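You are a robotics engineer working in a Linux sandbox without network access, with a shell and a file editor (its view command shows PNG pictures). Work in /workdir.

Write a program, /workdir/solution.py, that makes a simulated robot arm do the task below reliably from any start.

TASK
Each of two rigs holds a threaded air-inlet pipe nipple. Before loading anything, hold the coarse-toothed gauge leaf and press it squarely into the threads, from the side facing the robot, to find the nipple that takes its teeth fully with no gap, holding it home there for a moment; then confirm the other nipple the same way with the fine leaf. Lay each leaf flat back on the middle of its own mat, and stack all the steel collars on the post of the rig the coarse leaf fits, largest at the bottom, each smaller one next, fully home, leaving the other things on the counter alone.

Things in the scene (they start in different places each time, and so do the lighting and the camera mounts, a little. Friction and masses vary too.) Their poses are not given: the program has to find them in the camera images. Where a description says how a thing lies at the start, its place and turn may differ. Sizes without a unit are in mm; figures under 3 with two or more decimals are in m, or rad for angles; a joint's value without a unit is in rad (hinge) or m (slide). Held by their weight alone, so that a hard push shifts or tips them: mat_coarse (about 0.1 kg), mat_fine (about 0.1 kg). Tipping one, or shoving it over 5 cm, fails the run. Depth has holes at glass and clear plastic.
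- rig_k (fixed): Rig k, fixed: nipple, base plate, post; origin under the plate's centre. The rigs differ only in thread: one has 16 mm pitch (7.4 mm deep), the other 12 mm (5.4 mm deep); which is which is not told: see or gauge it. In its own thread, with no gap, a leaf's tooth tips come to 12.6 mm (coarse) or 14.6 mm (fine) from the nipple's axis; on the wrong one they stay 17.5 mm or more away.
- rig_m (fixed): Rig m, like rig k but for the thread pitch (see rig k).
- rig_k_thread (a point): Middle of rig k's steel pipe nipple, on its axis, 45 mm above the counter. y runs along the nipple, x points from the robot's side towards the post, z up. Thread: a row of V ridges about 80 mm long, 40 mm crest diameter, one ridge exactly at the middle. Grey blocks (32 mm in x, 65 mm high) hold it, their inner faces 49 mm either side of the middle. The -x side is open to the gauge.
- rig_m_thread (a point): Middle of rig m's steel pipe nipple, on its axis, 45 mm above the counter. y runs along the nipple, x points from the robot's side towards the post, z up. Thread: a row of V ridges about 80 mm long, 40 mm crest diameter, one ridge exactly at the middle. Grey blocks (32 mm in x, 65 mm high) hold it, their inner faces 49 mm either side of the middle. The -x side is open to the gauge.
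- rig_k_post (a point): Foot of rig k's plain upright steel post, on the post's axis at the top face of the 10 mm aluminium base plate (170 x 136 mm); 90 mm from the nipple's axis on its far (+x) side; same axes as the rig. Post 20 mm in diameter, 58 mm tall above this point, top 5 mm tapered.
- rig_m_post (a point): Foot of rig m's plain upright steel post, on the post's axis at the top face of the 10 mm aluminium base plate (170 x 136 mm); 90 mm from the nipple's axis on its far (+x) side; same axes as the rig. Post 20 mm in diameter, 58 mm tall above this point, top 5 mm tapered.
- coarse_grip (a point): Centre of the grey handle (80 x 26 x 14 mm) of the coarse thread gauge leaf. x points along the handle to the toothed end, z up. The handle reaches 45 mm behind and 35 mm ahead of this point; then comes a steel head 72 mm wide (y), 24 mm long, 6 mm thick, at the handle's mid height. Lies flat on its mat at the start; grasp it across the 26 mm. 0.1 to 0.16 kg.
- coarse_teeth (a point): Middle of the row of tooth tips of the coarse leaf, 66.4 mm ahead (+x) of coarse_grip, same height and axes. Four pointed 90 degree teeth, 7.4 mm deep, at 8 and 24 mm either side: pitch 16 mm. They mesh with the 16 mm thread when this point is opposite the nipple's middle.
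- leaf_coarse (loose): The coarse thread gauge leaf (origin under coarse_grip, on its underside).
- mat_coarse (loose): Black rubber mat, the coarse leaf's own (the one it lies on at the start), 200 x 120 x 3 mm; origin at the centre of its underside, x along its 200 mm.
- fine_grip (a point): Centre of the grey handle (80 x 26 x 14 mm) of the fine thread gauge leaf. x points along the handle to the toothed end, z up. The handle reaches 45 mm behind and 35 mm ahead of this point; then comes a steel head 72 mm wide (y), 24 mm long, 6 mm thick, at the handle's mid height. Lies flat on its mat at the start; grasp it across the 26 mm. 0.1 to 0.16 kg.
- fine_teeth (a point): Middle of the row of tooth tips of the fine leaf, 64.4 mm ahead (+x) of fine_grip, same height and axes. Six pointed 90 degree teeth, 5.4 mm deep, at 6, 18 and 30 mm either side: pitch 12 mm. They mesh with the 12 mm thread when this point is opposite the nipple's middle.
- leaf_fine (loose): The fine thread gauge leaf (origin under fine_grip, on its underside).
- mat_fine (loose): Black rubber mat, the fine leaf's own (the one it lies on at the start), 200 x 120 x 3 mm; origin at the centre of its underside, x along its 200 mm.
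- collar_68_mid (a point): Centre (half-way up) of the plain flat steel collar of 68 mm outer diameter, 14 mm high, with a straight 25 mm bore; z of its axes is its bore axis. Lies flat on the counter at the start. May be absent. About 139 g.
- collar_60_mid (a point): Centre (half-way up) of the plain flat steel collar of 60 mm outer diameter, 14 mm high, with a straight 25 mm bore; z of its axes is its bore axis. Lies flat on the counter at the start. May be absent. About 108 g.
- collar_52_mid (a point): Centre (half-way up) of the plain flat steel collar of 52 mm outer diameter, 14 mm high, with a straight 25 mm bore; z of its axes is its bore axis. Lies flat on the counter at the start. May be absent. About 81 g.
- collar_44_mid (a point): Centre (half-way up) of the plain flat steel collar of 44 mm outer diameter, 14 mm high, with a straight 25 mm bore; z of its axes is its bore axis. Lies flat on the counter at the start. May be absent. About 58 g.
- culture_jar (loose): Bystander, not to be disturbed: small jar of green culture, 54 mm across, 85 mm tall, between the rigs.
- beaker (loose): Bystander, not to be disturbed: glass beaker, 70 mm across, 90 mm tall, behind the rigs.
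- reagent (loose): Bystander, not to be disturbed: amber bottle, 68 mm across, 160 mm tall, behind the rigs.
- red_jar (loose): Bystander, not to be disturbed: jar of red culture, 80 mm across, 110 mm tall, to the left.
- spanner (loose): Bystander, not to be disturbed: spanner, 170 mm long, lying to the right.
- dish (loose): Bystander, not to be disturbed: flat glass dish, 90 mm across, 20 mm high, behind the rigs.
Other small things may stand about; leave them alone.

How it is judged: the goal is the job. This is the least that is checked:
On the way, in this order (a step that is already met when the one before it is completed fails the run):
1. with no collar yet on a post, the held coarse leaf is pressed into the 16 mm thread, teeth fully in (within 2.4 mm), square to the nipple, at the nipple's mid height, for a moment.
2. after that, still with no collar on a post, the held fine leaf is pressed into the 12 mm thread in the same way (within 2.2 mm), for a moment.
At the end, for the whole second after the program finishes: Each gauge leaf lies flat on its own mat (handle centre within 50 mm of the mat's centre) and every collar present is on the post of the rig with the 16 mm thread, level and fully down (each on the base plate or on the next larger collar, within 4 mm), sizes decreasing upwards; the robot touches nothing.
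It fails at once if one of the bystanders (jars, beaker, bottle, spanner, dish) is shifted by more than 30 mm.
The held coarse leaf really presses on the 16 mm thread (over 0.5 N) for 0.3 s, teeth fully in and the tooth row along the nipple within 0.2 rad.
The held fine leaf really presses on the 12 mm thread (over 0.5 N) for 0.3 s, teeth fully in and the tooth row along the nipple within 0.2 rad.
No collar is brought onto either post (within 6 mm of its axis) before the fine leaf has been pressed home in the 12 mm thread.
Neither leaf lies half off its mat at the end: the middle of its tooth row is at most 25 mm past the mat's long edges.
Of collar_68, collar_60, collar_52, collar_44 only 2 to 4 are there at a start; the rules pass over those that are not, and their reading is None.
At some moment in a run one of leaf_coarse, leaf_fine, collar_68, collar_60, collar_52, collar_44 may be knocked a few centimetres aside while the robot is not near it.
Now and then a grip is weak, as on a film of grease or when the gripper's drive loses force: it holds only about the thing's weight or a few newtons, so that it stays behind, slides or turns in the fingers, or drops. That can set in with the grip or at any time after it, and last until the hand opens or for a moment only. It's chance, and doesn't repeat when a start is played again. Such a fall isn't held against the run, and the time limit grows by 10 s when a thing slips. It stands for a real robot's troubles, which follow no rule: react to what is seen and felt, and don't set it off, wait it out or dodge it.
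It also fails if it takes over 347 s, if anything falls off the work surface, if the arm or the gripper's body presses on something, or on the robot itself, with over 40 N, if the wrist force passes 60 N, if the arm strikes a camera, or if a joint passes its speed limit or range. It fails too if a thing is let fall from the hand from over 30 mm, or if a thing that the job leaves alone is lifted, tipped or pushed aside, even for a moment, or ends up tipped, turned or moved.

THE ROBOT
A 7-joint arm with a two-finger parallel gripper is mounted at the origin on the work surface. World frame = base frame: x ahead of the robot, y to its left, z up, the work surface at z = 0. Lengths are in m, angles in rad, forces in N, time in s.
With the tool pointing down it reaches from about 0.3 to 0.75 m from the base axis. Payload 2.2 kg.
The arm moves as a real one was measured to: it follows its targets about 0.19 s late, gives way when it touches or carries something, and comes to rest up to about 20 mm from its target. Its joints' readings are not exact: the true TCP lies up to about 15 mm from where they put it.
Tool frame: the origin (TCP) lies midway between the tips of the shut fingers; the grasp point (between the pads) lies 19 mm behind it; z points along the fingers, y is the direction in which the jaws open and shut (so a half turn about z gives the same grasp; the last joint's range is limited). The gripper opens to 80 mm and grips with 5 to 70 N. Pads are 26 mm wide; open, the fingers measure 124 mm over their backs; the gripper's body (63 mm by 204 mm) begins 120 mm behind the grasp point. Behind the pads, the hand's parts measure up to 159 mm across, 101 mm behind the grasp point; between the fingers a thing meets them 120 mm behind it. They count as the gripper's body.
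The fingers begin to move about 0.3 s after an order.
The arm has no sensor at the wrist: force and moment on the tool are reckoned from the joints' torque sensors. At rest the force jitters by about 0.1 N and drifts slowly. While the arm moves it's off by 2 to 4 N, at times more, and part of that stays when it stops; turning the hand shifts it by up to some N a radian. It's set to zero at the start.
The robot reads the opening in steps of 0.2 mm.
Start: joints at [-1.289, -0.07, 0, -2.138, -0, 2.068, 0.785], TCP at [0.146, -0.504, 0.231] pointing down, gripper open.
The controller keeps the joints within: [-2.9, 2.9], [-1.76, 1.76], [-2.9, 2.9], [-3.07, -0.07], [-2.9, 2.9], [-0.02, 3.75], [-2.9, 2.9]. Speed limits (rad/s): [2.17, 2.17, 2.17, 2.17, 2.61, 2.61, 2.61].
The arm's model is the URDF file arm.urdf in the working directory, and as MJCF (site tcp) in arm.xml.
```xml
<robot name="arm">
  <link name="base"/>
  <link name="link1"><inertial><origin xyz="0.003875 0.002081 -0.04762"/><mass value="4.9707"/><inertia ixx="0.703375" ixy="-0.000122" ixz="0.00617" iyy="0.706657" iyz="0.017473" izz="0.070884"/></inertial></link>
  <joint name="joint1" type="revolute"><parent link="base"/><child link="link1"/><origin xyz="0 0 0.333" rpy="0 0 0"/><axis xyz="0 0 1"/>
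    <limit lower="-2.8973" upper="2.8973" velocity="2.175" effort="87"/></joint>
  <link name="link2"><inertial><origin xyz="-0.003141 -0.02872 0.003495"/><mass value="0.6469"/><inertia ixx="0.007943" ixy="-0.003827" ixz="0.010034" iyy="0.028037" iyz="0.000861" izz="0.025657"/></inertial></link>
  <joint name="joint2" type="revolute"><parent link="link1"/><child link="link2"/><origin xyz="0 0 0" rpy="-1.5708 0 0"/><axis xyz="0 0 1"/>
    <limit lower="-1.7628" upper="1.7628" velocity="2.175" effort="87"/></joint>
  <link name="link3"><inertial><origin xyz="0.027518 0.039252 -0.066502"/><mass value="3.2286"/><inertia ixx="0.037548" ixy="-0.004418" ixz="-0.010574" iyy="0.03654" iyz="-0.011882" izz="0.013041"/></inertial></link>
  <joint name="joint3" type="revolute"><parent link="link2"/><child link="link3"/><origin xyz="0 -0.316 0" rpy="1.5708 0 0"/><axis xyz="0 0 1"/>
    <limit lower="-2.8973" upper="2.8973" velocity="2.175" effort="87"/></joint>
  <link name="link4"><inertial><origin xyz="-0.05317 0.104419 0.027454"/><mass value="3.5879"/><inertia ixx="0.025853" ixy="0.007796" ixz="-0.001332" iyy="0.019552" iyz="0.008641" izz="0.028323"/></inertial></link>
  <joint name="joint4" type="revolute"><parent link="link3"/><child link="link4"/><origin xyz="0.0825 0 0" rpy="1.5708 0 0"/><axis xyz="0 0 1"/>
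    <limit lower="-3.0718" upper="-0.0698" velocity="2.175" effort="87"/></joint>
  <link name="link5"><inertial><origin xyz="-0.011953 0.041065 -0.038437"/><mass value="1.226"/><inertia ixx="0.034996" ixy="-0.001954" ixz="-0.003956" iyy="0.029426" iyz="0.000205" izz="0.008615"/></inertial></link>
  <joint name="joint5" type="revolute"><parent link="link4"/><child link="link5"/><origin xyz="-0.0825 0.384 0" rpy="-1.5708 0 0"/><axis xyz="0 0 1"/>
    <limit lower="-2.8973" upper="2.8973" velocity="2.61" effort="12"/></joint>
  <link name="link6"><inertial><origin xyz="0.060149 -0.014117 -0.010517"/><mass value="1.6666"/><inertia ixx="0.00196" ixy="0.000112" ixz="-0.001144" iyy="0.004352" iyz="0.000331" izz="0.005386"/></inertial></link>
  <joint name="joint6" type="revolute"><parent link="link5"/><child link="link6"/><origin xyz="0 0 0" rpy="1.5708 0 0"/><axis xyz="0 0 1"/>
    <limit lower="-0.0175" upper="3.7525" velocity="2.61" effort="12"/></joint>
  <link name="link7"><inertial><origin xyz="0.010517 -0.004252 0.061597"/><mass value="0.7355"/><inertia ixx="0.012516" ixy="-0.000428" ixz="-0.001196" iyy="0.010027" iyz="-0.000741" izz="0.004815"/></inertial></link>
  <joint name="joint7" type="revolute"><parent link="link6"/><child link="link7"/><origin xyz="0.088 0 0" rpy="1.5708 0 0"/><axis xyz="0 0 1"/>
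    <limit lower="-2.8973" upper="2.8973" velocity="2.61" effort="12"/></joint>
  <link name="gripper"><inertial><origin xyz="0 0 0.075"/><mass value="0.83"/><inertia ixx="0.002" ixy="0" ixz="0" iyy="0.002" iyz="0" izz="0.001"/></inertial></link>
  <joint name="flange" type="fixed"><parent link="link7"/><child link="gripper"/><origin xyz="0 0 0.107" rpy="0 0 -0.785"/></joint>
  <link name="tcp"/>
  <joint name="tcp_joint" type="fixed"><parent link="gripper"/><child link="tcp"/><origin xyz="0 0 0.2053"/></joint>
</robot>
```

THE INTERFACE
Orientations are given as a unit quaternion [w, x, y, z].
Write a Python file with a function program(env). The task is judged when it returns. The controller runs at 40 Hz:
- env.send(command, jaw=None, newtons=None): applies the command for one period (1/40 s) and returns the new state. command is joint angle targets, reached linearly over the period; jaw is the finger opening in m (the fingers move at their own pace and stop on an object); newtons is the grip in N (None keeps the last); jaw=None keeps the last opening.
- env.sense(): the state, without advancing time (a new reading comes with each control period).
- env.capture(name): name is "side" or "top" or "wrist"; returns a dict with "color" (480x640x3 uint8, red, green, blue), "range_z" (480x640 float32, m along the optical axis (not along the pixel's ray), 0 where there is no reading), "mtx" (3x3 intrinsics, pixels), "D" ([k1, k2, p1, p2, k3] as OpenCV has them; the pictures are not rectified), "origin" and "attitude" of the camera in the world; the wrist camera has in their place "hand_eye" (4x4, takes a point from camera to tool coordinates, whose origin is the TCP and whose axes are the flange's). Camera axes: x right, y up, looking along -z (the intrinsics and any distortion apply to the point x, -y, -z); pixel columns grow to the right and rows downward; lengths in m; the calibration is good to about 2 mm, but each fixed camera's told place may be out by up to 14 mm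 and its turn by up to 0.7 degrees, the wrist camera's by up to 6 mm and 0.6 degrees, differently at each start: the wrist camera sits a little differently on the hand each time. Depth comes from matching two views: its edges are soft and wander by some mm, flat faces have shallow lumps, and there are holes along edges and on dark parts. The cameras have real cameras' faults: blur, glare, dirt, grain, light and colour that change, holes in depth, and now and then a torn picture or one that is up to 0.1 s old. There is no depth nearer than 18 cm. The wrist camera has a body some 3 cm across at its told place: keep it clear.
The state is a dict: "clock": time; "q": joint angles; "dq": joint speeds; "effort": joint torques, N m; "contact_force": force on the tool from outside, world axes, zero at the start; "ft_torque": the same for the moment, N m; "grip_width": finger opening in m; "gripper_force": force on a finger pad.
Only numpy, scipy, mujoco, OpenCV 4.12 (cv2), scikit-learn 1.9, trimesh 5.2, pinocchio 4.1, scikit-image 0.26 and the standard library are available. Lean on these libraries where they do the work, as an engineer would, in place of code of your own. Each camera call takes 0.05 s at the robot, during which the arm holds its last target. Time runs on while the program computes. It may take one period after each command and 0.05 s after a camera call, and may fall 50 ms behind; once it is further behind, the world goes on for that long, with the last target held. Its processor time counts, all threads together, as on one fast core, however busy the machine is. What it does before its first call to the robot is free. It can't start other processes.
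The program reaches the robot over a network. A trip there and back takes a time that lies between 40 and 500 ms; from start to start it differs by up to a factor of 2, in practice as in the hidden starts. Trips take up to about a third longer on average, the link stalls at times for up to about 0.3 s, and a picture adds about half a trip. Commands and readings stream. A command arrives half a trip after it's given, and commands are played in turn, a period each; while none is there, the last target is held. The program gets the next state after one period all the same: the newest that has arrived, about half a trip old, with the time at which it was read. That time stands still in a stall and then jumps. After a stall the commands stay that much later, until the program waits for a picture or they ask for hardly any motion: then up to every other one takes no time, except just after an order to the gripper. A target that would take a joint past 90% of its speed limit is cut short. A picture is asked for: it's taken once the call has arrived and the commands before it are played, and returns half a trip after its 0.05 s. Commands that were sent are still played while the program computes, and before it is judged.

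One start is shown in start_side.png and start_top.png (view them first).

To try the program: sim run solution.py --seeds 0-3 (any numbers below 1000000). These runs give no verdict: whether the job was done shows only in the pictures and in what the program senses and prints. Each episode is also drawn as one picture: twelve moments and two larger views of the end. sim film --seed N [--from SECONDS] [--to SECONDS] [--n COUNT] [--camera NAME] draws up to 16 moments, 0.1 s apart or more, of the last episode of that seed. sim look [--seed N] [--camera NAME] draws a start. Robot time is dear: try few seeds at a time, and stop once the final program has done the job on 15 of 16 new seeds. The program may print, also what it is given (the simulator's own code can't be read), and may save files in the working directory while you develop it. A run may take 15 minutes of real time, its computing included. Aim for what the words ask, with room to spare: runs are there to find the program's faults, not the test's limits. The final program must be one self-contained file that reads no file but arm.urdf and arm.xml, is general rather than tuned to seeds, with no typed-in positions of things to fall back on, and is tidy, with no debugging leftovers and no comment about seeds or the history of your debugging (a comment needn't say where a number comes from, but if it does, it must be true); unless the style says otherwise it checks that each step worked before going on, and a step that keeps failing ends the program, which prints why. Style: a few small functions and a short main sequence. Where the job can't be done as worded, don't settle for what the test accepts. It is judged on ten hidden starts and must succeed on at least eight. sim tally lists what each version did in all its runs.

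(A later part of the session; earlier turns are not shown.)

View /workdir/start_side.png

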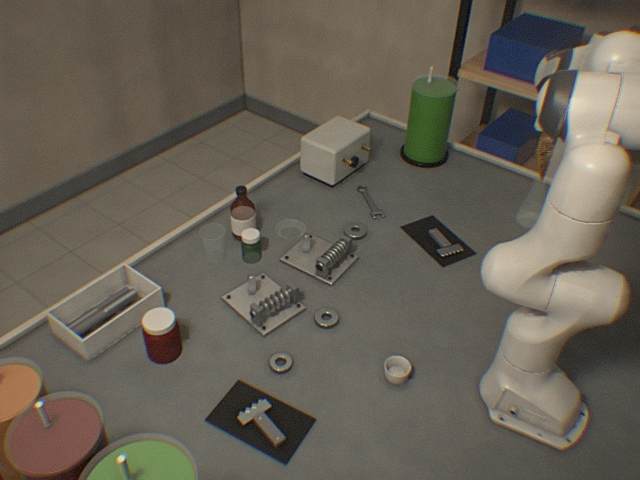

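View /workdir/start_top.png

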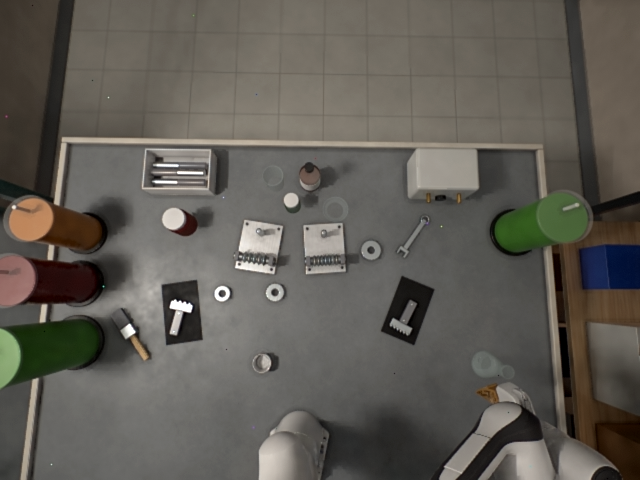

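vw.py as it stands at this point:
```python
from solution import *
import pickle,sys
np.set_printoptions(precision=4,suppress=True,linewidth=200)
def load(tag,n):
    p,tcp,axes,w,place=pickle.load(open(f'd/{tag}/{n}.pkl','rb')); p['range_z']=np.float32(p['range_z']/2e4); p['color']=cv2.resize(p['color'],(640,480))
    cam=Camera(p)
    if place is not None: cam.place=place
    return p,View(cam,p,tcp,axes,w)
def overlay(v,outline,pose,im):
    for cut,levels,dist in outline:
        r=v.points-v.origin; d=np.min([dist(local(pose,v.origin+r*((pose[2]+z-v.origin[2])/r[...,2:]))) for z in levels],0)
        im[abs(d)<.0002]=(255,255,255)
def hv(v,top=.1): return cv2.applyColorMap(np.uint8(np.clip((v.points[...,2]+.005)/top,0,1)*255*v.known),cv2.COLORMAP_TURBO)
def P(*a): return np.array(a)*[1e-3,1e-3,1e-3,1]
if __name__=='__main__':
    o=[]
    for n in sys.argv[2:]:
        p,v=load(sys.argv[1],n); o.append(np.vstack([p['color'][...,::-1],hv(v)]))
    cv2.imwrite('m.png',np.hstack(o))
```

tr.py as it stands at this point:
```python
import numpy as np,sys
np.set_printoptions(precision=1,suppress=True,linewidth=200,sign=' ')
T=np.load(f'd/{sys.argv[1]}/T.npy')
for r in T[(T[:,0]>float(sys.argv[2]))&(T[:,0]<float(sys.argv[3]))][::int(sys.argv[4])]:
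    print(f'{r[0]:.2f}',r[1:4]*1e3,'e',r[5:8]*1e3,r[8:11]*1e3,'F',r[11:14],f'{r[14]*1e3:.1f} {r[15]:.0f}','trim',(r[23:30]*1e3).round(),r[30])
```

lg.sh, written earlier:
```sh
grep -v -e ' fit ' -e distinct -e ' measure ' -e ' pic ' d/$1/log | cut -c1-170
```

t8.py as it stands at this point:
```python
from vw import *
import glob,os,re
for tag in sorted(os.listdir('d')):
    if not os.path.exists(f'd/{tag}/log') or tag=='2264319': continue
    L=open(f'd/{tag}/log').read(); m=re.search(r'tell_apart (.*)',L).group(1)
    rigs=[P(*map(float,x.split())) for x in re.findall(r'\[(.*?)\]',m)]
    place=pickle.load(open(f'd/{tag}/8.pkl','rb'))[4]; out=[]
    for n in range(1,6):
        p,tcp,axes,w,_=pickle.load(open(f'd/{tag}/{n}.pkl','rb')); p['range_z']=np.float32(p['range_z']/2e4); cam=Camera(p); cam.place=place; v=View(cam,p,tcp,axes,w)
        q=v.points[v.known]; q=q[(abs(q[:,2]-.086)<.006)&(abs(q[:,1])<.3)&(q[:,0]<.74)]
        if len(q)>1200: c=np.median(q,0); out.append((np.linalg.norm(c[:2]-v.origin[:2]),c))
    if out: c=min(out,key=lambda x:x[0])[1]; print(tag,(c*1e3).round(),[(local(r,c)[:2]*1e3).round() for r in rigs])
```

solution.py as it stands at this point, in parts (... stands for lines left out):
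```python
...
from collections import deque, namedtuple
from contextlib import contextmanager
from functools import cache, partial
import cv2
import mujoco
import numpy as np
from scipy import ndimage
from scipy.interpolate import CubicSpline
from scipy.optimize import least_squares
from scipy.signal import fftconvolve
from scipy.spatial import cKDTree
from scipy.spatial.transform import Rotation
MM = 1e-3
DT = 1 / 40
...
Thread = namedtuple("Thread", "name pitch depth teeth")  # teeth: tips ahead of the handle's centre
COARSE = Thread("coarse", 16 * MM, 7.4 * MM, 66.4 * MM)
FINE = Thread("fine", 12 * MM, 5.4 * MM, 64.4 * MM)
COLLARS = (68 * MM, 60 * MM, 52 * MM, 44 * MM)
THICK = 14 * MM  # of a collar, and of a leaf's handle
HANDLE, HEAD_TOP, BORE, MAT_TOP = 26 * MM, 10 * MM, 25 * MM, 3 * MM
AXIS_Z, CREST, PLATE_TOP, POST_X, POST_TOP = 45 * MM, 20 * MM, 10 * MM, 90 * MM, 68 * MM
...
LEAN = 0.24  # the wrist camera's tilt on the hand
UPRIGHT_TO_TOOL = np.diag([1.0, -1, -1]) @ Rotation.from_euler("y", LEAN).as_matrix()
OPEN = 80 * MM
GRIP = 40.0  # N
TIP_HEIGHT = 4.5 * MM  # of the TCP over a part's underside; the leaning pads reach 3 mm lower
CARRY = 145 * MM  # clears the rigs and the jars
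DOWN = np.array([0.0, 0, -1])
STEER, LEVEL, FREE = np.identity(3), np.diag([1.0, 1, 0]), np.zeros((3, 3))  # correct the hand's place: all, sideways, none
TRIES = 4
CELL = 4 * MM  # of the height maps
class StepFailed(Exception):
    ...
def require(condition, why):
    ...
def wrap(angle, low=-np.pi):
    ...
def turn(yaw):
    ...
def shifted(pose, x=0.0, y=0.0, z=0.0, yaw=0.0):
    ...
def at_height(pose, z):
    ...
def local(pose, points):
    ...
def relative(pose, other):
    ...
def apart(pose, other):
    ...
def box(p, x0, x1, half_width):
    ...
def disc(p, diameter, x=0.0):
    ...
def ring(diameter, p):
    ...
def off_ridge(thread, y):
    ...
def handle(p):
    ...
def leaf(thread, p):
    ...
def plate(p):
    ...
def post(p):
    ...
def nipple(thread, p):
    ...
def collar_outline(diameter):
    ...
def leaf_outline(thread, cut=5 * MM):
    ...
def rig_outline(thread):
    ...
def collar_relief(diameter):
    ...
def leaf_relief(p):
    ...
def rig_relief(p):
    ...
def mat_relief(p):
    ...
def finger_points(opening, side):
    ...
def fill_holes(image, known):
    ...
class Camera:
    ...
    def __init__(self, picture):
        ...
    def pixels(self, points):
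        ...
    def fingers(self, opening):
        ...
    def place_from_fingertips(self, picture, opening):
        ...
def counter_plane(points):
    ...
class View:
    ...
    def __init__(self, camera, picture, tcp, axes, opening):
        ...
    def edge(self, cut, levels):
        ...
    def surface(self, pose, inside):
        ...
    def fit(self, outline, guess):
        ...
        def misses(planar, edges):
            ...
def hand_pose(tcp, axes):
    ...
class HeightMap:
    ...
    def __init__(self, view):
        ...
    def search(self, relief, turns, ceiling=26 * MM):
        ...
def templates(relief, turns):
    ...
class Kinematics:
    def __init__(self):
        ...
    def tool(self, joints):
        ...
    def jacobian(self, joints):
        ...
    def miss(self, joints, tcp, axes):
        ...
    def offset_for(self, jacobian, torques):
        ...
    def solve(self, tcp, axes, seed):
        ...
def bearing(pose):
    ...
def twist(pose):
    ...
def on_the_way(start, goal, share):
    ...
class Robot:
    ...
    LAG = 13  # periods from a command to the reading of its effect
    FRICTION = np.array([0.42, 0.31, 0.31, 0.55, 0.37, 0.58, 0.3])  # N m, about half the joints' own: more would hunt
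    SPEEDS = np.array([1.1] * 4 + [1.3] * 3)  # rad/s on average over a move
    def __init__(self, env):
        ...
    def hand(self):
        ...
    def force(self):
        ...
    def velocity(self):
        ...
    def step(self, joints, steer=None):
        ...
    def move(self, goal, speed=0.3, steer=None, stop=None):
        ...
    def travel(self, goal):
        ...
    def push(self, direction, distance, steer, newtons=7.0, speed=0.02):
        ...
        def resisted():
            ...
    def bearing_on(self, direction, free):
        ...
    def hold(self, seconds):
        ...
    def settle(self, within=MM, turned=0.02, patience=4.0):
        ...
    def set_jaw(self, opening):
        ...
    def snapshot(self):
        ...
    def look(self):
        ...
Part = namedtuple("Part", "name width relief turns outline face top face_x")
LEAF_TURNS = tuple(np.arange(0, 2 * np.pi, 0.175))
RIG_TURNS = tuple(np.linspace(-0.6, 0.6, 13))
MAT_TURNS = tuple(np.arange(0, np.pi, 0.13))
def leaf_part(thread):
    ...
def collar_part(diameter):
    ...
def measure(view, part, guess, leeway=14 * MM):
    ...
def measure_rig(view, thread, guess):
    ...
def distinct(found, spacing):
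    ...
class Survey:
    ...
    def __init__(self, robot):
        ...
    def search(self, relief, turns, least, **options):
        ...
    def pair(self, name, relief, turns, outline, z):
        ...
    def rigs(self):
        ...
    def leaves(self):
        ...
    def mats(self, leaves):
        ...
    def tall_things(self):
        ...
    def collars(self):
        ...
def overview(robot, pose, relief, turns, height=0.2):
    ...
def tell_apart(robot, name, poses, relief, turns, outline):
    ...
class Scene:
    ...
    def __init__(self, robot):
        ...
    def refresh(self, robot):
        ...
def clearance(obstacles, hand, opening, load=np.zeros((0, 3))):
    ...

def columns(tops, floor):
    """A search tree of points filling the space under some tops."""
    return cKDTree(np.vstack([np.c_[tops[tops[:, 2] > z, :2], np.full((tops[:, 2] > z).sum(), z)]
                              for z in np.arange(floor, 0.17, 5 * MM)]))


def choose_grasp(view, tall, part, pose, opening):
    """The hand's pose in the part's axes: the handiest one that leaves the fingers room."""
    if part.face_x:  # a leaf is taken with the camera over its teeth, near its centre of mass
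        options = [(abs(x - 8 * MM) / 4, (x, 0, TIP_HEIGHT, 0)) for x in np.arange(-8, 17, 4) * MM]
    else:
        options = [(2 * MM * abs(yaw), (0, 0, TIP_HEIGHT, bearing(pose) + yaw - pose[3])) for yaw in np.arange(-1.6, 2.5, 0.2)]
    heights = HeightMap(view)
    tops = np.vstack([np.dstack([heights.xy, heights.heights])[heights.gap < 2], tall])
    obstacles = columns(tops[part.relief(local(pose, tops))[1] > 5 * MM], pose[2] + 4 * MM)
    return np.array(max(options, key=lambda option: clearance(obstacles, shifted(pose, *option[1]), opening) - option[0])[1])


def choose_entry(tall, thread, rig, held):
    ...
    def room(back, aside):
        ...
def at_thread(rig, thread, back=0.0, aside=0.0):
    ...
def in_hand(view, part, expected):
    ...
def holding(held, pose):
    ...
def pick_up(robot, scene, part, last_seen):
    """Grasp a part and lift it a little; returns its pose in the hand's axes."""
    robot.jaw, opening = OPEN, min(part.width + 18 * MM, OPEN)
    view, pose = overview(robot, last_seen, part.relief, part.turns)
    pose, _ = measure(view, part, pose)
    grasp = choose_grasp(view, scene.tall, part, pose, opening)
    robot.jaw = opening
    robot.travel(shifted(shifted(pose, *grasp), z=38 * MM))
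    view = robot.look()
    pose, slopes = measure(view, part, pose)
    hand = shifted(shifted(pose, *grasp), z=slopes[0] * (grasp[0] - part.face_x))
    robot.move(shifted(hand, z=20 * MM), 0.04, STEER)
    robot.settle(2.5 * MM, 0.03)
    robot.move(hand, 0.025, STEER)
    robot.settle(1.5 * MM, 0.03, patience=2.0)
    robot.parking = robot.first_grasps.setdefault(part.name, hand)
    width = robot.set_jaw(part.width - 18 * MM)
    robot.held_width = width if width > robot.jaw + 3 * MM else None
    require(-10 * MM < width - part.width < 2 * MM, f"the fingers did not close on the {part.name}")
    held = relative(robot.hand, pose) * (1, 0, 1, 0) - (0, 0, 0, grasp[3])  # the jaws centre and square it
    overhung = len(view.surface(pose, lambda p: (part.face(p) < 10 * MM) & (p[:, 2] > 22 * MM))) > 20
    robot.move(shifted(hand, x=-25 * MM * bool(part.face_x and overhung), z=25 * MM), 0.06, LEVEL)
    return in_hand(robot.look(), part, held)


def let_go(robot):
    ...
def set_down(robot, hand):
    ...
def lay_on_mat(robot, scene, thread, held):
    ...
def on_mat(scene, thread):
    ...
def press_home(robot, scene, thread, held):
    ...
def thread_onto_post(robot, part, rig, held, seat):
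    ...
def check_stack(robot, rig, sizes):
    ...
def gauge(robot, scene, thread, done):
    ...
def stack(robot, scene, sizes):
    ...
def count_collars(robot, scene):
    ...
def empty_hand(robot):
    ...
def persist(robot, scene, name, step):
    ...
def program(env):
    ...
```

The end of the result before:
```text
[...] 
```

```bash
cd /workdir && cat > t9.py <<'E'
from vw import *
import os,re,sys
def jar(tag,ns):
    out=[]
    place=pickle.load(open(f'd/{tag}/8.pkl','rb'))[4]
    for n in ns:
        p,tcp,axes,w,_=pickle.load(open(f'd/{tag}/{n}.pkl','rb')); p['range_z']=np.float32(p['range_z']/2e4); cam=Camera(p); cam.place=place; v=View(cam,p,tcp,axes,w)
        q=v.points[v.known]; q=q[(abs(q[:,2]-.086)<.006)&(abs(q[:,1])<.3)&(q[:,0]<.74)]
        if len(q)>1200:
            pose,a=v.fit([(.06,(.07,.085),partial(disc,diameter=.054))],np.r_[np.median(q,0)[:2],0,0])
            rr=[]
            for s,r in HeightMap(v).search(rig_relief,RIG_TURNS):
                if s>.7:
                    r,ag=v.fit(rig_outline(FINE),r); rr.append((local(r,pose[:3])[:2]*1e3).round(1))
            print('  ',n,(pose[:2]*1e3).round(1),round(a*1e3),rr)
for tag in sys.argv[1:]:
    N=max(int(f[:-4]) for f in os.listdir(f'd/{tag}') if f.endswith('pkl'))
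    print(tag); jar(tag,range(2,5)); jar(tag,range(N-4,N-1))
E
python t9.py 8208544723 8209045663 8208098807 8207740995
```

```bash
cd /workdir && grep -n "pic" d/8208544723/log | sed -n 20,26p; python vw.py 8208544723 21 22 23; python tr.py 8208098807 33 38 6; grep -n -B6 -A1 "in_hand FAIL" d/8208098807/log | cut -c1-150
```

```text
8208544723
   2 [467.9 -86.5] 60 [array([ -74.8, -169.4]), array([-130.7,   31.9])]
   47 [475.9 -75.6] 52 [array([ -71.5, -158.5]), array([-125.6,   41.9])]
   48 [472.  -79.8] 56 [array([-126.9,   37.6])]
8209045663
   2 [516.3  47. ] 59 [array([-40. , 138.7])]
   3 [519.1  48.9] 71 [array([-40.1, 140.2]), array([-101.2,  -57.4])]
   4 [521.3  56.2] 68 [array([-40.8, 145.8]), array([-100.1,  -51.1])]
   58 [524.1  53.1] 58 [array([-37.2, 141.3]), array([-98. , -56.9])]
   59 [520.2  45.7] 65 [array([-39.2, 136.4]), array([-100.7,  -60.8])]
   60 [518.1  42.8] 62 [array([-38.9, 134.2])]
8208098807
8207740995
   3 [497.4  98.1] 33 [array([-70.3, 264.2]), array([-128.3,    2.6])]
   4 [499.5 106. ] 51 [array([-129.,    8.])]
   46 [492.8 139.5] 58 [array([-140.3,   40.4])]
```

```text
96:  65.7 pic 18
103:  68.3 pic 19
110:  73.5 pic 20
115:  73.5 pick_up [-9.1 -0.2 -3.5 0.006] dt=10.6
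118:  77.2 pic 21
125:  79.9 pic 22
132:  85.7 pic 23
33.27 [ 412.  499.   33.] e [-2.6 -0.3  5.2] [ 2.5  5.1  6.9] F [ 1.8 -1.  -1.7] 23.5 40 trim [ -1. -15.   3.  -8.   1. -10.   6.] -1.0
33.41 [ 412.   499.    59.3] e [-2.6 -0.3  5.2] [ 2.5  5.1  6.9] F [ 1.8 -1.6 -1.7] 23.5 40 trim [ -0. -11.   3.  -6.   1.  -8.   4.] -1.0
33.57 [ 412.   499.   103.9] e [-2.3  0.3  4. ] [ 3.6  2.2  9.9] F [ 2.  -2.6 -3.4] 23.5 40 trim [-0. -8.  2. -4.  1. -6.  3.] -1.0
33.72 [ 412.   499.   139.3] e [-1.9  0.9  9.8] [ 8.  -3.9 11.7] F [ 0.7 -3.1 -6. ] 23.5 40 trim [-0. -6.  1. -3.  1. -4.  2.] -1.0
33.87 [ 412.4  496.6  145. ] e [-4.1 -1.8 10. ] [ 8.2 -2.  11.8] F [ 0.9 -3.6 -1.8] 23.5 40 trim [-0. -4.  1. -2.  0. -3.  2.] -1.0
34.02 [ 415.8  478.6  145. ] e [-4.6 -2.7  4.6] [  1.2   5.2  10.7] F [ 0.3 -3.3 -1.3] 23.5 40 trim [-0. -3.  1. -2.  0. -2.  1.] -1.0
34.17 [ 422.   445.5  145. ] e [-3.9 -2.4 -1.6] [-4.1  8.9  9.4] F [ 1.5 -1.   0.2] 23.5 40 trim [-0. -2.  1. -1.  0. -2.  1.] -1.0
34.32 [ 430.5  399.9  145. ] e [-2.  -1.1  7.5] [ 9.6 -2.4  9.7] F [ 2.5 -1.5 -0.3] 23.5 40 trim [-0. -2.  0. -1.  0. -1.  1.] -1.0
34.47 [ 440.9  344.8  145. ] e [-5.4 -0.4 14.4] [15.6 -8.8 11.7] F [-1.1 -2.  -4.3] 19.7 40 trim [-0. -1.  0. -1.  0. -1.  1.] -1.0
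34.62 [ 452.4  283.1  145. ] e [-9.8  1.2 15.2] [ 16.9 -12.2  14.5] F [ 0.3 -0.1  0.1] 18.8 40 trim [-0. -1.  0. -1.  0. -1.  0.] -1.0
34.77 [ 464.7  217.6  145. ] e [-12.    3.7  13.5] [ 16.  -15.   16.8] F [ 0.5 -2.6 -0.1] 18.8 40 trim [-0. -1.  0. -0.  0. -0.  0.] -1.0
34.92 [ 477.2  151.1  145. ] e [-11.6   6.7  12.1] [ 13.9 -18.2  18.1] F [-2.  -0.8 -0.2] 18.8 40 trim [-0. -1.  0. -0.  0. -0.  0.] -1.0
35.07 [ 489.3   86.5  145. ] e [-9.3  9.2 11.3] [ 10.6 -20.6  18. ] F [-1.3 -3.7 -1.6] 18.8 40 trim [-0. -0.  0. -0.  0. -0.  0.] -1.0
35.22 [ 500.5   26.7  145. ] e [-6.  10.5 10.6] [  6.8 -21.   16.4] F [-1.3 -2.2 -1.2] 18.8 40 trim [-0. -0.  0. -0.  0. -0.  0.] -1.0
35.37 [510.3 -25.5 145. ] e [-2.7  8.6  9.3] [  3.9 -19.6  11.3] F [-1.3 -3.5 -1.2] 18.8 40 trim [-0. -0.  0. -0.  0. -0.  0.] -1.0
35.51 [518.1 -67.3 145. ] e [ 1.8  2.7  8.2] [  1.5 -16.4   3.3] F [ 1.7 -2.6 -1.5] 18.8 40 trim [-0. -0.  0. -0.  0. -0.  0.] -1.0
35.65 [523.4 -95.7 145. ] e [ 5.1 -0.5  5.1] [ 1.4 -7.6 -0.3] F [-0.  -1.9 -2.1] 18.8 40 trim [-0. -0.  0. -0.  0. -0.  0.] -1.0
35.82 [ 525.7 -108.   145. ] e [ 5.6  4.1  3.4] [ 3.1 -1.6  5.9] F [-1.3 -1.3 -0.7] 18.8 40 trim [-0. -0.  0. -0.  0. -0.  0.] -1.0
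35.97 [ 525.8 -108.2  135.2] e [ 5.8  3.4  4.4] [ 4.1 -2.5  6.1] F [ 0.6 -2.2 -1. ] 18.8 40 trim [ 1.  2. -0.  2.  3. -0. -2.] 2.0
36.12 [ 525.8 -108.2  112.4] e [ 5.   2.6  6.6] [ 3.6 -5.3  6.3] F [-0.6 -2.5  0.2] 18.8 40 trim [ 2.  3. -1.  4.  6. -0. -5.] 2.0
36.27 [ 525.8 -108.2  102.6] e [ 5.2  1.2  5.7] [ -2.1 -12.    6.7] F [-1.1 -3.1  2.3] 18.8 40 trim [ 2.  5. -0.  5.  7.  0. -6.] -1.0
36.41 [ 525.8 -108.2  102.6] e [ 4.6  0.8  0.8] [-2.2 -9.8  6.6] F [-0.1 -2.6 -0.4] 18.8 40 trim [ 2.  5. -0.  5.  7.  0. -6.] -1.0
36.57 [ 525.8 -108.2  102.6] e [ 6.3  1.   8. ] [ -1.8 -20.4   6.5] F [ 0.5 -4.3 -0.9] 18.8 40 trim [ 2.  5. -0.  5.  7.  0. -6.] -1.0
36.72 [ 525.8 -108.2  102.6] e [  7.    0.9  10.7] [ -2.2 -24.    6.6] F [-0.2 -2.6 -1. ] 18.8 40 trim [ 2.  5. -0.  5.  7.  0. -6.] -1.0
36.87 [ 525.8 -108.2  102.6] e [  6.4   1.1  10.2] [ -2.  -22.9   6.6] F [-0.9 -2.9 -1.5] 18.8 40 trim [ 2.  5. -0.  5.  7.  0. -6.] -1.0
37.29 [ 525.8 -108.2  102.6] e [  6.1   1.1  10. ] [ -1.9 -22.4   6.6] F [-0.7 -4.  -1.1] 18.8 40 trim [  3.   3.   0.   5.  12.   5. -11.] 3.0
37.44 [ 525.8 -108.2  113.6] e [ 5.5  0.7  9.7] [ -1.3 -20.8   5.5] F [-1.  -4.6  0.9] 18.8 40 trim [ 0.  0.  0.  0.  0.  0.  0.] -1.0
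37.60 [ 525.8 -108.2  145. ] e [ 2.7 -1.   7.3] [ -3.5 -10.2  -7. ] F [-1.5 -3.  -1.5] 18.8 40 trim [ 0.  0.  0.  0.  0.  0.  0.] -1.0
37.75 [524.1 -99.  145. ] e [ 0.1 -1.   9.7] [ -3.9 -10.4  -7.6] F [-2.  -1.2 -3.8] 18.8 40 trim [ 0.  0.  0.  0.  0.  0.  0.] -1.0
37.90 [519.2 -73.  145. ] e [-4.  -1.6 17.6] [-3.8 -3.5 -8.5] F [-0.5 -4.3 -0.2] 18.8 40 trim [ 0.  0.  0.  0.  0.  0.  0.] -1.0
71-  33.2 choose_entry room [20, 20, 20, 20, 20, 20, 20, 20, 20, 20, 20, 20, 20, 20, 20, 20, 20, 20, 20, 20, 20, 20, 20, 20, 20, 20, 20, 20, 20, 20, 2
72-  37.1 pic 14
73-  37.1 fit ([622.2 -106.7 0.0 0.007] 0.335) dt=0.0
74-  37.1 fit ([508.9 -109.4 82.3 -0.004] 0.175) dt=0.0
75-  37.1 fit ([508.9 -109.4 82.4 -0.004] 0.175) dt=0.0
76-  37.1 measure ([508.9 -109.4 82.4 -0.004] [-0.1  0. ]) dt=0.0
77:  37.1 in_hand FAIL the coarse leaf sits askew in the fingers [519.7 -109.4 93.5 -0.004]
78-  37.4 press_home FAIL the coarse leaf sits askew in the fingers [519.7 -109.3 93.6 -0.004]
```

```bash
cd /workdir && cat > t10.py <<'E'
from vw import *
import os,re,sys
def views(tag,ns):
    place=pickle.load(open(f'd/{tag}/8.pkl','rb'))[4]
    for n in ns:
        p,tcp,axes,w,_=pickle.load(open(f'd/{tag}/{n}.pkl','rb')); p['range_z']=np.float32(p['range_z']/2e4); cam=Camera(p); cam.place=place; yield n,View(cam,p,tcp,axes,w)
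if __name__=='__main__':
  for tag in sys.argv[1:]:
    N=max(int(f[:-4]) for f in os.listdir(f'd/{tag}') if f.endswith('pkl'))
    print(tag)
    for n,v in views(tag,[1,2,3,4,5,N-5,N-4,N-3,N-2,N-1]):
        for s,r in HeightMap(v).search(rig_relief,RIG_TURNS):
            if s>.66:
                r,ag=v.fit(rig_outline(FINE),r)
                q=v.surface(r,lambda p:(p[:,2]>.026)&(p[:,0]<-.05)&(p[:,0]>-.2)&(abs(p[:,1])<.11))
                t=q[q[:,2]>.078]
                if len(t)>200:
                    (c,rad)=cv2.minEnclosingCircle(np.float32(t[:,:2]*1e3))
                    d=np.linalg.norm(q[:,:2]*1e3-c,axis=1)
                    print('  ',n,'cam',(local(r,v.origin)*1e3).round(),'top',np.round(c,1),round(rad,1),(t.mean(0)*1e3).round(1),len(t),'r pct',np.percentile(d,[90,99,100]).round(1),round(ag*1e3))
E
python t10.py 8208544723 7442903701 8209045663 8207740995
```

View /workdir/m.png

```text
8208544723
   2 cam [-104.  -63.  585.] top [-128.5   33.9] 25.8 [-127.9   33.9   84.2] 640 r pct [24.8 37.1 40.5] 601
   3 cam [-71. 108. 584.] top [-124.7   43.6] 22.9 [-123.4   52.4   83.4] 305 r pct [22.1 30.5 34.1] 669
   47 cam [-76. 106. 590.] top [-127.    44.6] 24.7 [-126.5   46.7   84. ] 621 r pct [23.7 28.2 33.1] 628
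   48 cam [-110.  -65.  591.] top [-130.5   38.1] 25.6 [-129.9   38.    84.3] 648 r pct [25.  35.5 41.1] 610
7442903701
   2 cam [-103.  -64.  584.] top [-127.8   34.3] 25.8 [-128.7   33.9   84.4] 613 r pct [25.2 34.9 40.6] 595
   3 cam [-71. 108. 584.] top [-126.1   41.6] 23.9 [-123.7   52.4   83.5] 311 r pct [23.4 26.7 35.5] 716
   68 cam [-75. 105. 589.] top [-146.5   54.4] 25.5 [-146.2   54.8   84.3] 654 r pct [25.5 36.3 39.1] 667
   69 cam [-110.  -67.  589.] top [-148.    49.9] 26.2 [-148.7   48.6   84.2] 623 r pct [24.9 34.8 41.1] 623
8209045663
   3 cam [-101. -115.  587.] top [-97.5 -57.5] 25.3 [-98.5 -58.1  84.5] 658 r pct [24.6 32.  34.8] 619
   4 cam [-100.   61.  587.] top [-96.6 -53.3] 26.4 [-97.3 -51.4  84.1] 691 r pct [25.4 36.  37.8] 548
   57 cam [-157.  224.  593.] top [-99.  -51.9] 21.9 [-102.4  -46.3   84. ] 269 r pct [21.5 27.5 42.5] 341
   58 cam [-100.   55.  593.] top [-95.7 -58.5] 26.7 [-95.7 -57.9  84.2] 663 r pct [25.6 33.7 40. ] 462
   59 cam [-104. -115.  594.] top [-96.2 -61.5] 25.7 [-97.9 -62.1  84.5] 635 r pct [25.  33.9 37.8] 511
8207740995
   3 cam [ -87. -102.  583.] top [-126.7    5.5] 25.2 [-126.3    4.3   84. ] 649 r pct [24.4 37.3 43.4] 493
   4 cam [-139.   61.  583.] top [-128.8   11.9] 24.2 [-128.9   14.3   84.4] 591 r pct [23.5 31.2 34.2] 488
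   46 cam [-141.   62.  590.] top [-136.7   41.6] 24.0 [-136.9   42.3   84.5] 583 r pct [23.7 26.7 29. ] 471
   47 cam [ -91. -102.  591.] top [-127.6   46.1] 23.2 [-123.8   44.8   83.9] 234 r pct [24.8 35.2 37.3] 477
```

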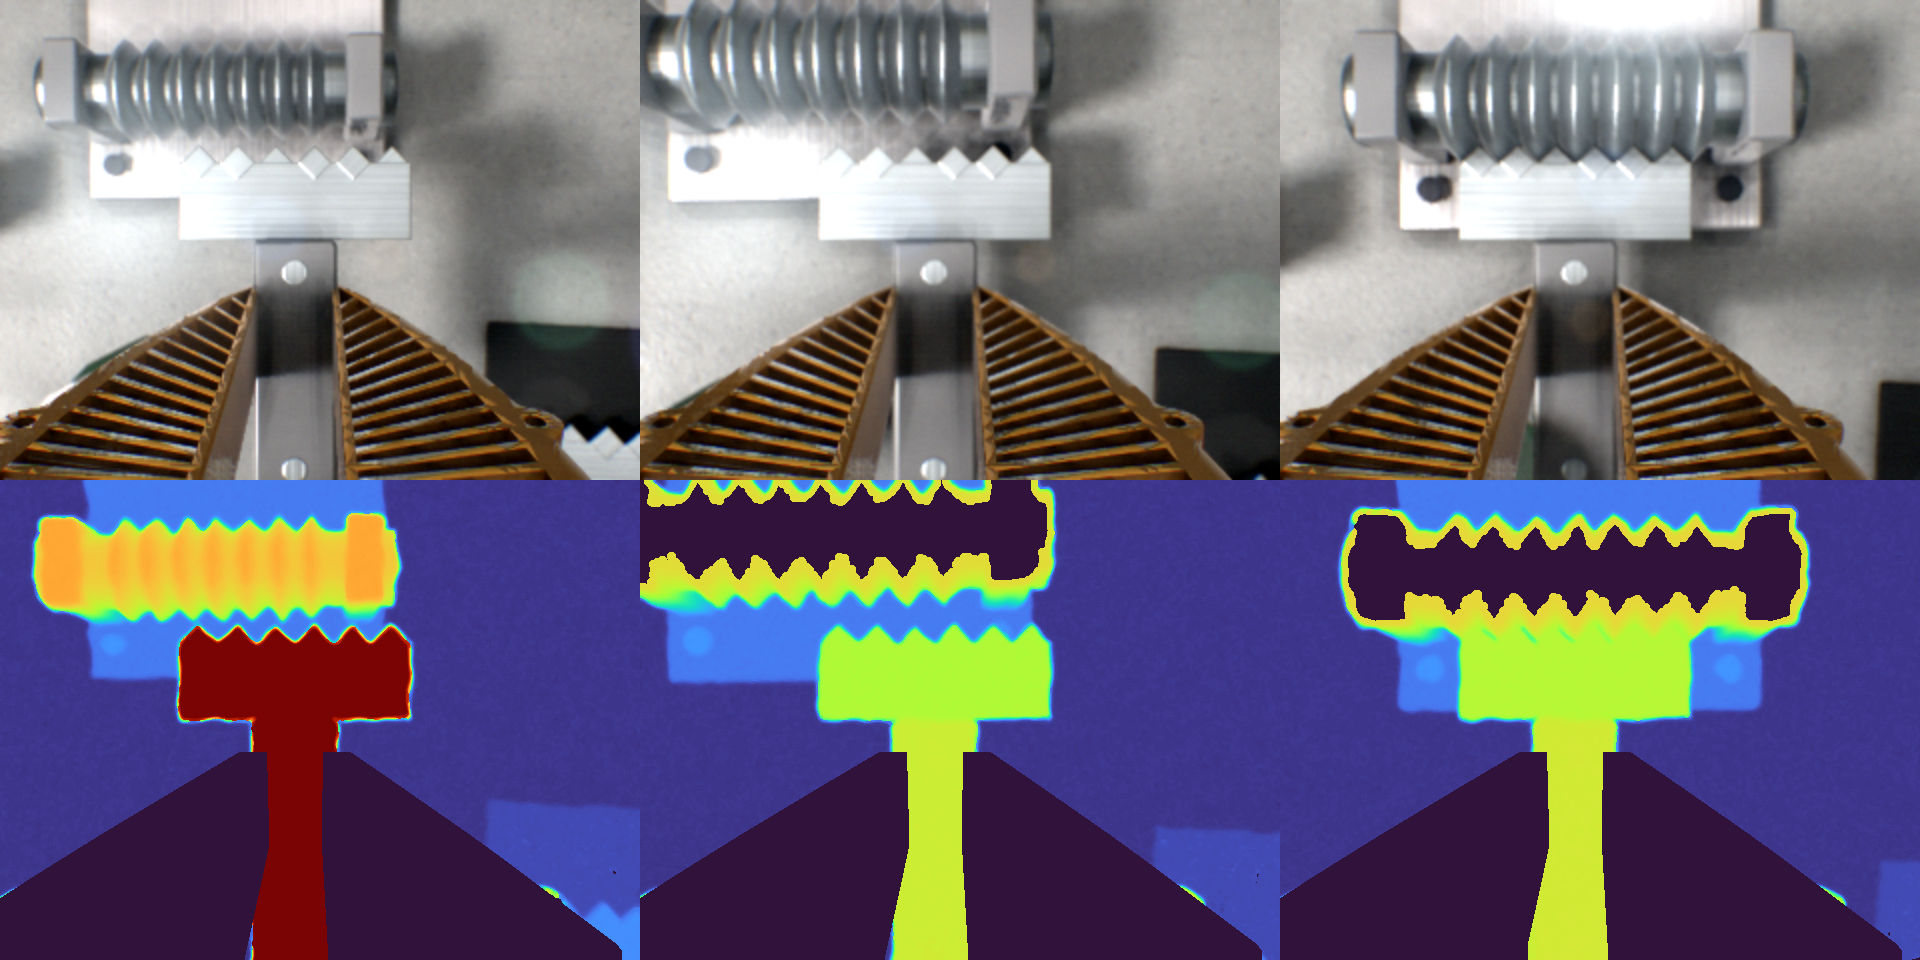

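```bash
cd /workdir && cat > t11.py <<'E'
from t10 import *
for tag in sys.argv[1:]:
    N=max(int(f[:-4]) for f in os.listdir(f'd/{tag}') if f.endswith('pkl'))
    print(tag, open(f'd/{tag}/log').read().count('choose_grasp'))
    for n,v in views(tag,[2,3,4,N-4,N-3,N-2]):
        for s,r in HeightMap(v).search(rig_relief,RIG_TURNS):
            if s>.66:
                r,ag=v.fit(rig_outline(FINE),r)
                t=v.surface(r,lambda p:(p[:,2]>.078)&(p[:,2]<.09)&(abs(p[:,0])<.15)&(abs(p[:,1])<.18))
                if len(t)>400:
                    (c,rad)=cv2.minEnclosingCircle(np.float32(t[:,:2]*1e3))
                    print('  ',n,'cam',(local(r,v.origin)*1e3).round(),'top',np.round(c,1),round(rad,1),(t.mean(0)*1e3).round(1),len(t))
E
python t11.py 6969800661 6969802072 6969803070 6969803777; for t in 6969800661 6969802072 6969803070 6969803777; do bash lg.sh $t | grep -e " collars" -e mats -e choose_grasp| cut -c1-170; echo; done; cat ed.py
```

```text
6969800661 5
   2 cam [ -76. -284.  583.] top [  62.9 -138.5] 26.3 [  60.8 -139.4   84.3] 658
   3 cam [ -23. -116.  583.] top [  59.2 -136. ] 25.8 [  58.3 -136.    84.4] 699
   4 cam [-28.  57. 583.] top [  60.9 -137.6] 25.0 [  61.  -134.5   84.5] 677
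   63 cam [ -76. -278.  589.] top [  64.  -137.6] 24.8 [  61.  -138.8   84.3] 614
   64 cam [ -24. -111.  589.] top [  59.2 -136.1] 26.0 [  57.8 -135.9   84.2] 687
   65 cam [-28.  61. 588.] top [  61.2 -137.1] 24.8 [  60.5 -135.1   84.5] 649
6969802072 4
   2 cam [-93. -85. 586.] top [-19.6 145.8] 24.9 [-19.9 142.8  84.8] 580
   3 cam [ -36. -196.  586.] top [ -35.7 -132. ] 25.5 [ -36.3 -133.    84.4] 649
   3 cam [-32.  79. 586.] top [-21.5 142.5] 25.5 [-22.3 141.5  84.4] 649
   4 cam [-62. -23. 586.] top [ -37.4 -126.4] 25.7 [ -38.  -126.    84.3] 674
   4 cam [-31. 253. 586.] top [-22.6 147. ] 25.7 [-23.1 147.4  84.3] 674
   46 cam [-96. -78. 591.] top [-17.9 145.8] 25.0 [-16.8 142.7  84.7] 480
   47 cam [ -40. -191.  592.] top [ -37.4 -131.8] 24.8 [ -37.5 -132.1   84.5] 602
   47 cam [-35.  84. 592.] top [-23.1 141.8] 24.8 [-23.3 141.5  84.5] 602
   48 cam [-66. -19. 591.] top [ -38.  -127.4] 26.0 [ -38.6 -126.8   84.4] 637
6969803070 5
   2 cam [-64. -28. 593.] top [ 77.5 137.4] 25.7 [ 76.5 133.7  84.8] 611
   3 cam [-35. 143. 593.] top [ 75.4 135.3] 25.6 [ 75.3 135.5  84.6] 655
   3 cam [-103. -119.  593.] top [   7.  -137.2] 25.6 [   7.  -137.    84.6] 655
   4 cam [-116.   56.  593.] top [   8.4 -139.3] 26.4 [   7.7 -137.3   84.7] 673
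   52 cam [-67. -22. 594.] top [ 77.4 135.7] 25.7 [ 76.4 133.6  84.6] 622
   53 cam [-38. 148. 595.] top [ 75.3 135.9] 25.9 [ 75.1 135.3  84.5] 660
   53 cam [-105. -114.  595.] top [   6.5 -136.5] 25.9 [   6.2 -137.2   84.5] 660
   54 cam [-118.   59.  595.] top [   9.6 -137.1] 25.5 [   7.  -135.9   84.8] 634
6969803777 5
   2 cam [-85. -62. 585.] top [-34.2 133. ] 24.5 [-35.8 131.7  84.3] 625
   3 cam [-80. 112. 585.] top [-37.9 133.5] 24.7 [-38.4 132.8  84.7] 658
   59 cam [-87. -55. 591.] top [-35.5 133.6] 24.4 [-36.3 131.8  84.3] 612
   60 cam [-83. 118. 591.] top [-37.7 133.1] 24.7 [-38.4 133.1  84.7] 634
  12.1 mats ([349.5 -435.0 3.0 -0.282] [567.0 314.1 3.0 0.130]) dt=0.0
  12.1 collars {0.06:[462.2 -265.1 -0.2 0.000] 0.044:[451.1 21.5 -0.7 0.000]} dt=0.0
  38.3 collars {0.06:[466.6 -264.7 -0.1 -0.000] 0.044:[450.5 20.8 -0.8 -0.000]} dt=0.0
  43.3 choose_grasp [8.0 0.0 5.0 0.000] dt=0.0
  77.3 choose_grasp [8.0 0.0 5.0 0.000] dt=0.0
 100.0 collars {0.06:[468.1 -260.9 -0.1 0.000] 0.044:[450.2 22.7 -0.7 0.000]} dt=0.0
 104.2 choose_grasp [8.0 0.0 5.0 0.000] dt=0.0
 143.8 collars {0.06:[465.4 -259.5 -0.1 0.000] 0.044:[451.1 21.7 -0.7 -0.000]} dt=0.0
 146.7 choose_grasp [0.0 0.0 5.0 -0.501] dt=0.0
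 177.0 choose_grasp [0.0 0.0 5.0 0.059] dt=0.0
 211.7 collars {} dt=0.0

  11.5 mats ([493.4 -393.8 3.0 -0.152] [387.6 326.3 3.0 0.000]) dt=0.0
  11.5 collars {0.06:[416.8 -183.6 -0.2 -0.000] 0.068:[447.1 107.5 0.0 -0.000]} dt=0.0
  24.0 choose_grasp [8.0 0.0 5.0 0.000] dt=0.0
  61.1 choose_grasp [8.0 0.0 5.0 0.000] dt=0.0
 106.6 collars {0.06:[422.6 -114.2 -0.0 0.000] 0.068:[448.7 108.3 -0.1 0.000]} dt=0.0
 109.4 choose_grasp [0.0 0.0 5.0 0.246] dt=0.0
 137.9 choose_grasp [0.0 0.0 5.0 -0.255] dt=0.0
 172.7 collars {} dt=0.0

  11.3 mats ([436.3 283.3 3.0 -0.412] [477.6 -327.6 3.0 0.130]) dt=0.0
  11.3 collars {0.052000000000000005:[502.1 110.1 -0.2 -0.000] 0.068:[433.0 -4.7 -0.0 -0.000] 0.044:[453.7 -108.0 -0.4 0.000]} dt=0.0
  24.3 choose_grasp [8.0 0.0 5.0 0.000] dt=0.0
  57.0 choose_grasp [8.0 0.0 5.0 0.000] dt=0.0
 101.0 collars {0.068:[432.8 -3.2 -0.4 0.000] 0.052000000000000005:[506.1 110.7 -0.2 -0.000] 0.044:[453.1 -107.9 -0.5 -0.000]} dt=0.0
 104.1 choose_grasp [0.0 0.0 5.0 0.002] dt=0.0
 133.4 choose_grasp [0.0 0.0 5.0 0.223] dt=0.0
 161.0 choose_grasp [0.0 0.0 5.0 -0.222] dt=0.0
 195.4 collars {} dt=0.0

  11.3 mats ([468.1 486.4 3.0 0.390] [441.3 -394.1 3.0 -0.412]) dt=0.0
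  11.3 collars {0.06:[510.5 199.3 -0.1 0.000] 0.044:[536.6 -303.4 -0.5 0.000]} dt=0.0
  26.1 choose_grasp [8.0 0.0 5.0 0.000] dt=0.0
  54.7 choose_grasp [8.0 0.0 5.0 0.000] dt=0.0
  90.6 collars {0.06:[510.2 199.1 -0.3 0.000] 0.044:[536.8 -303.6 -0.5 0.000]} dt=0.0
  95.0 choose_grasp [8.0 0.0 5.0 0.000] dt=0.0
 130.8 collars {0.06:[510.3 199.4 -0.5 -0.000] 0.044:[540.9 -303.8 -0.8 -0.000]} dt=0.0
 134.7 choose_grasp [0.0 0.0 5.0 -0.021] dt=0.0
 158.0 choose_grasp [0.0 0.0 5.0 -0.510] dt=0.0
 188.9 collars {} dt=0.0

s=open('/workdir/solution.py').read()
def rep(a,b):
    global s
    assert s.count(a)>=1,a
    s=s.replace(a,b)
def between(a,b,new):
    global s
    i=s.index(a); j=s.index(b,i); s=s[:i]+new+s[j:]
def save(): open('/workdir/solution.py','w').write(s)
```

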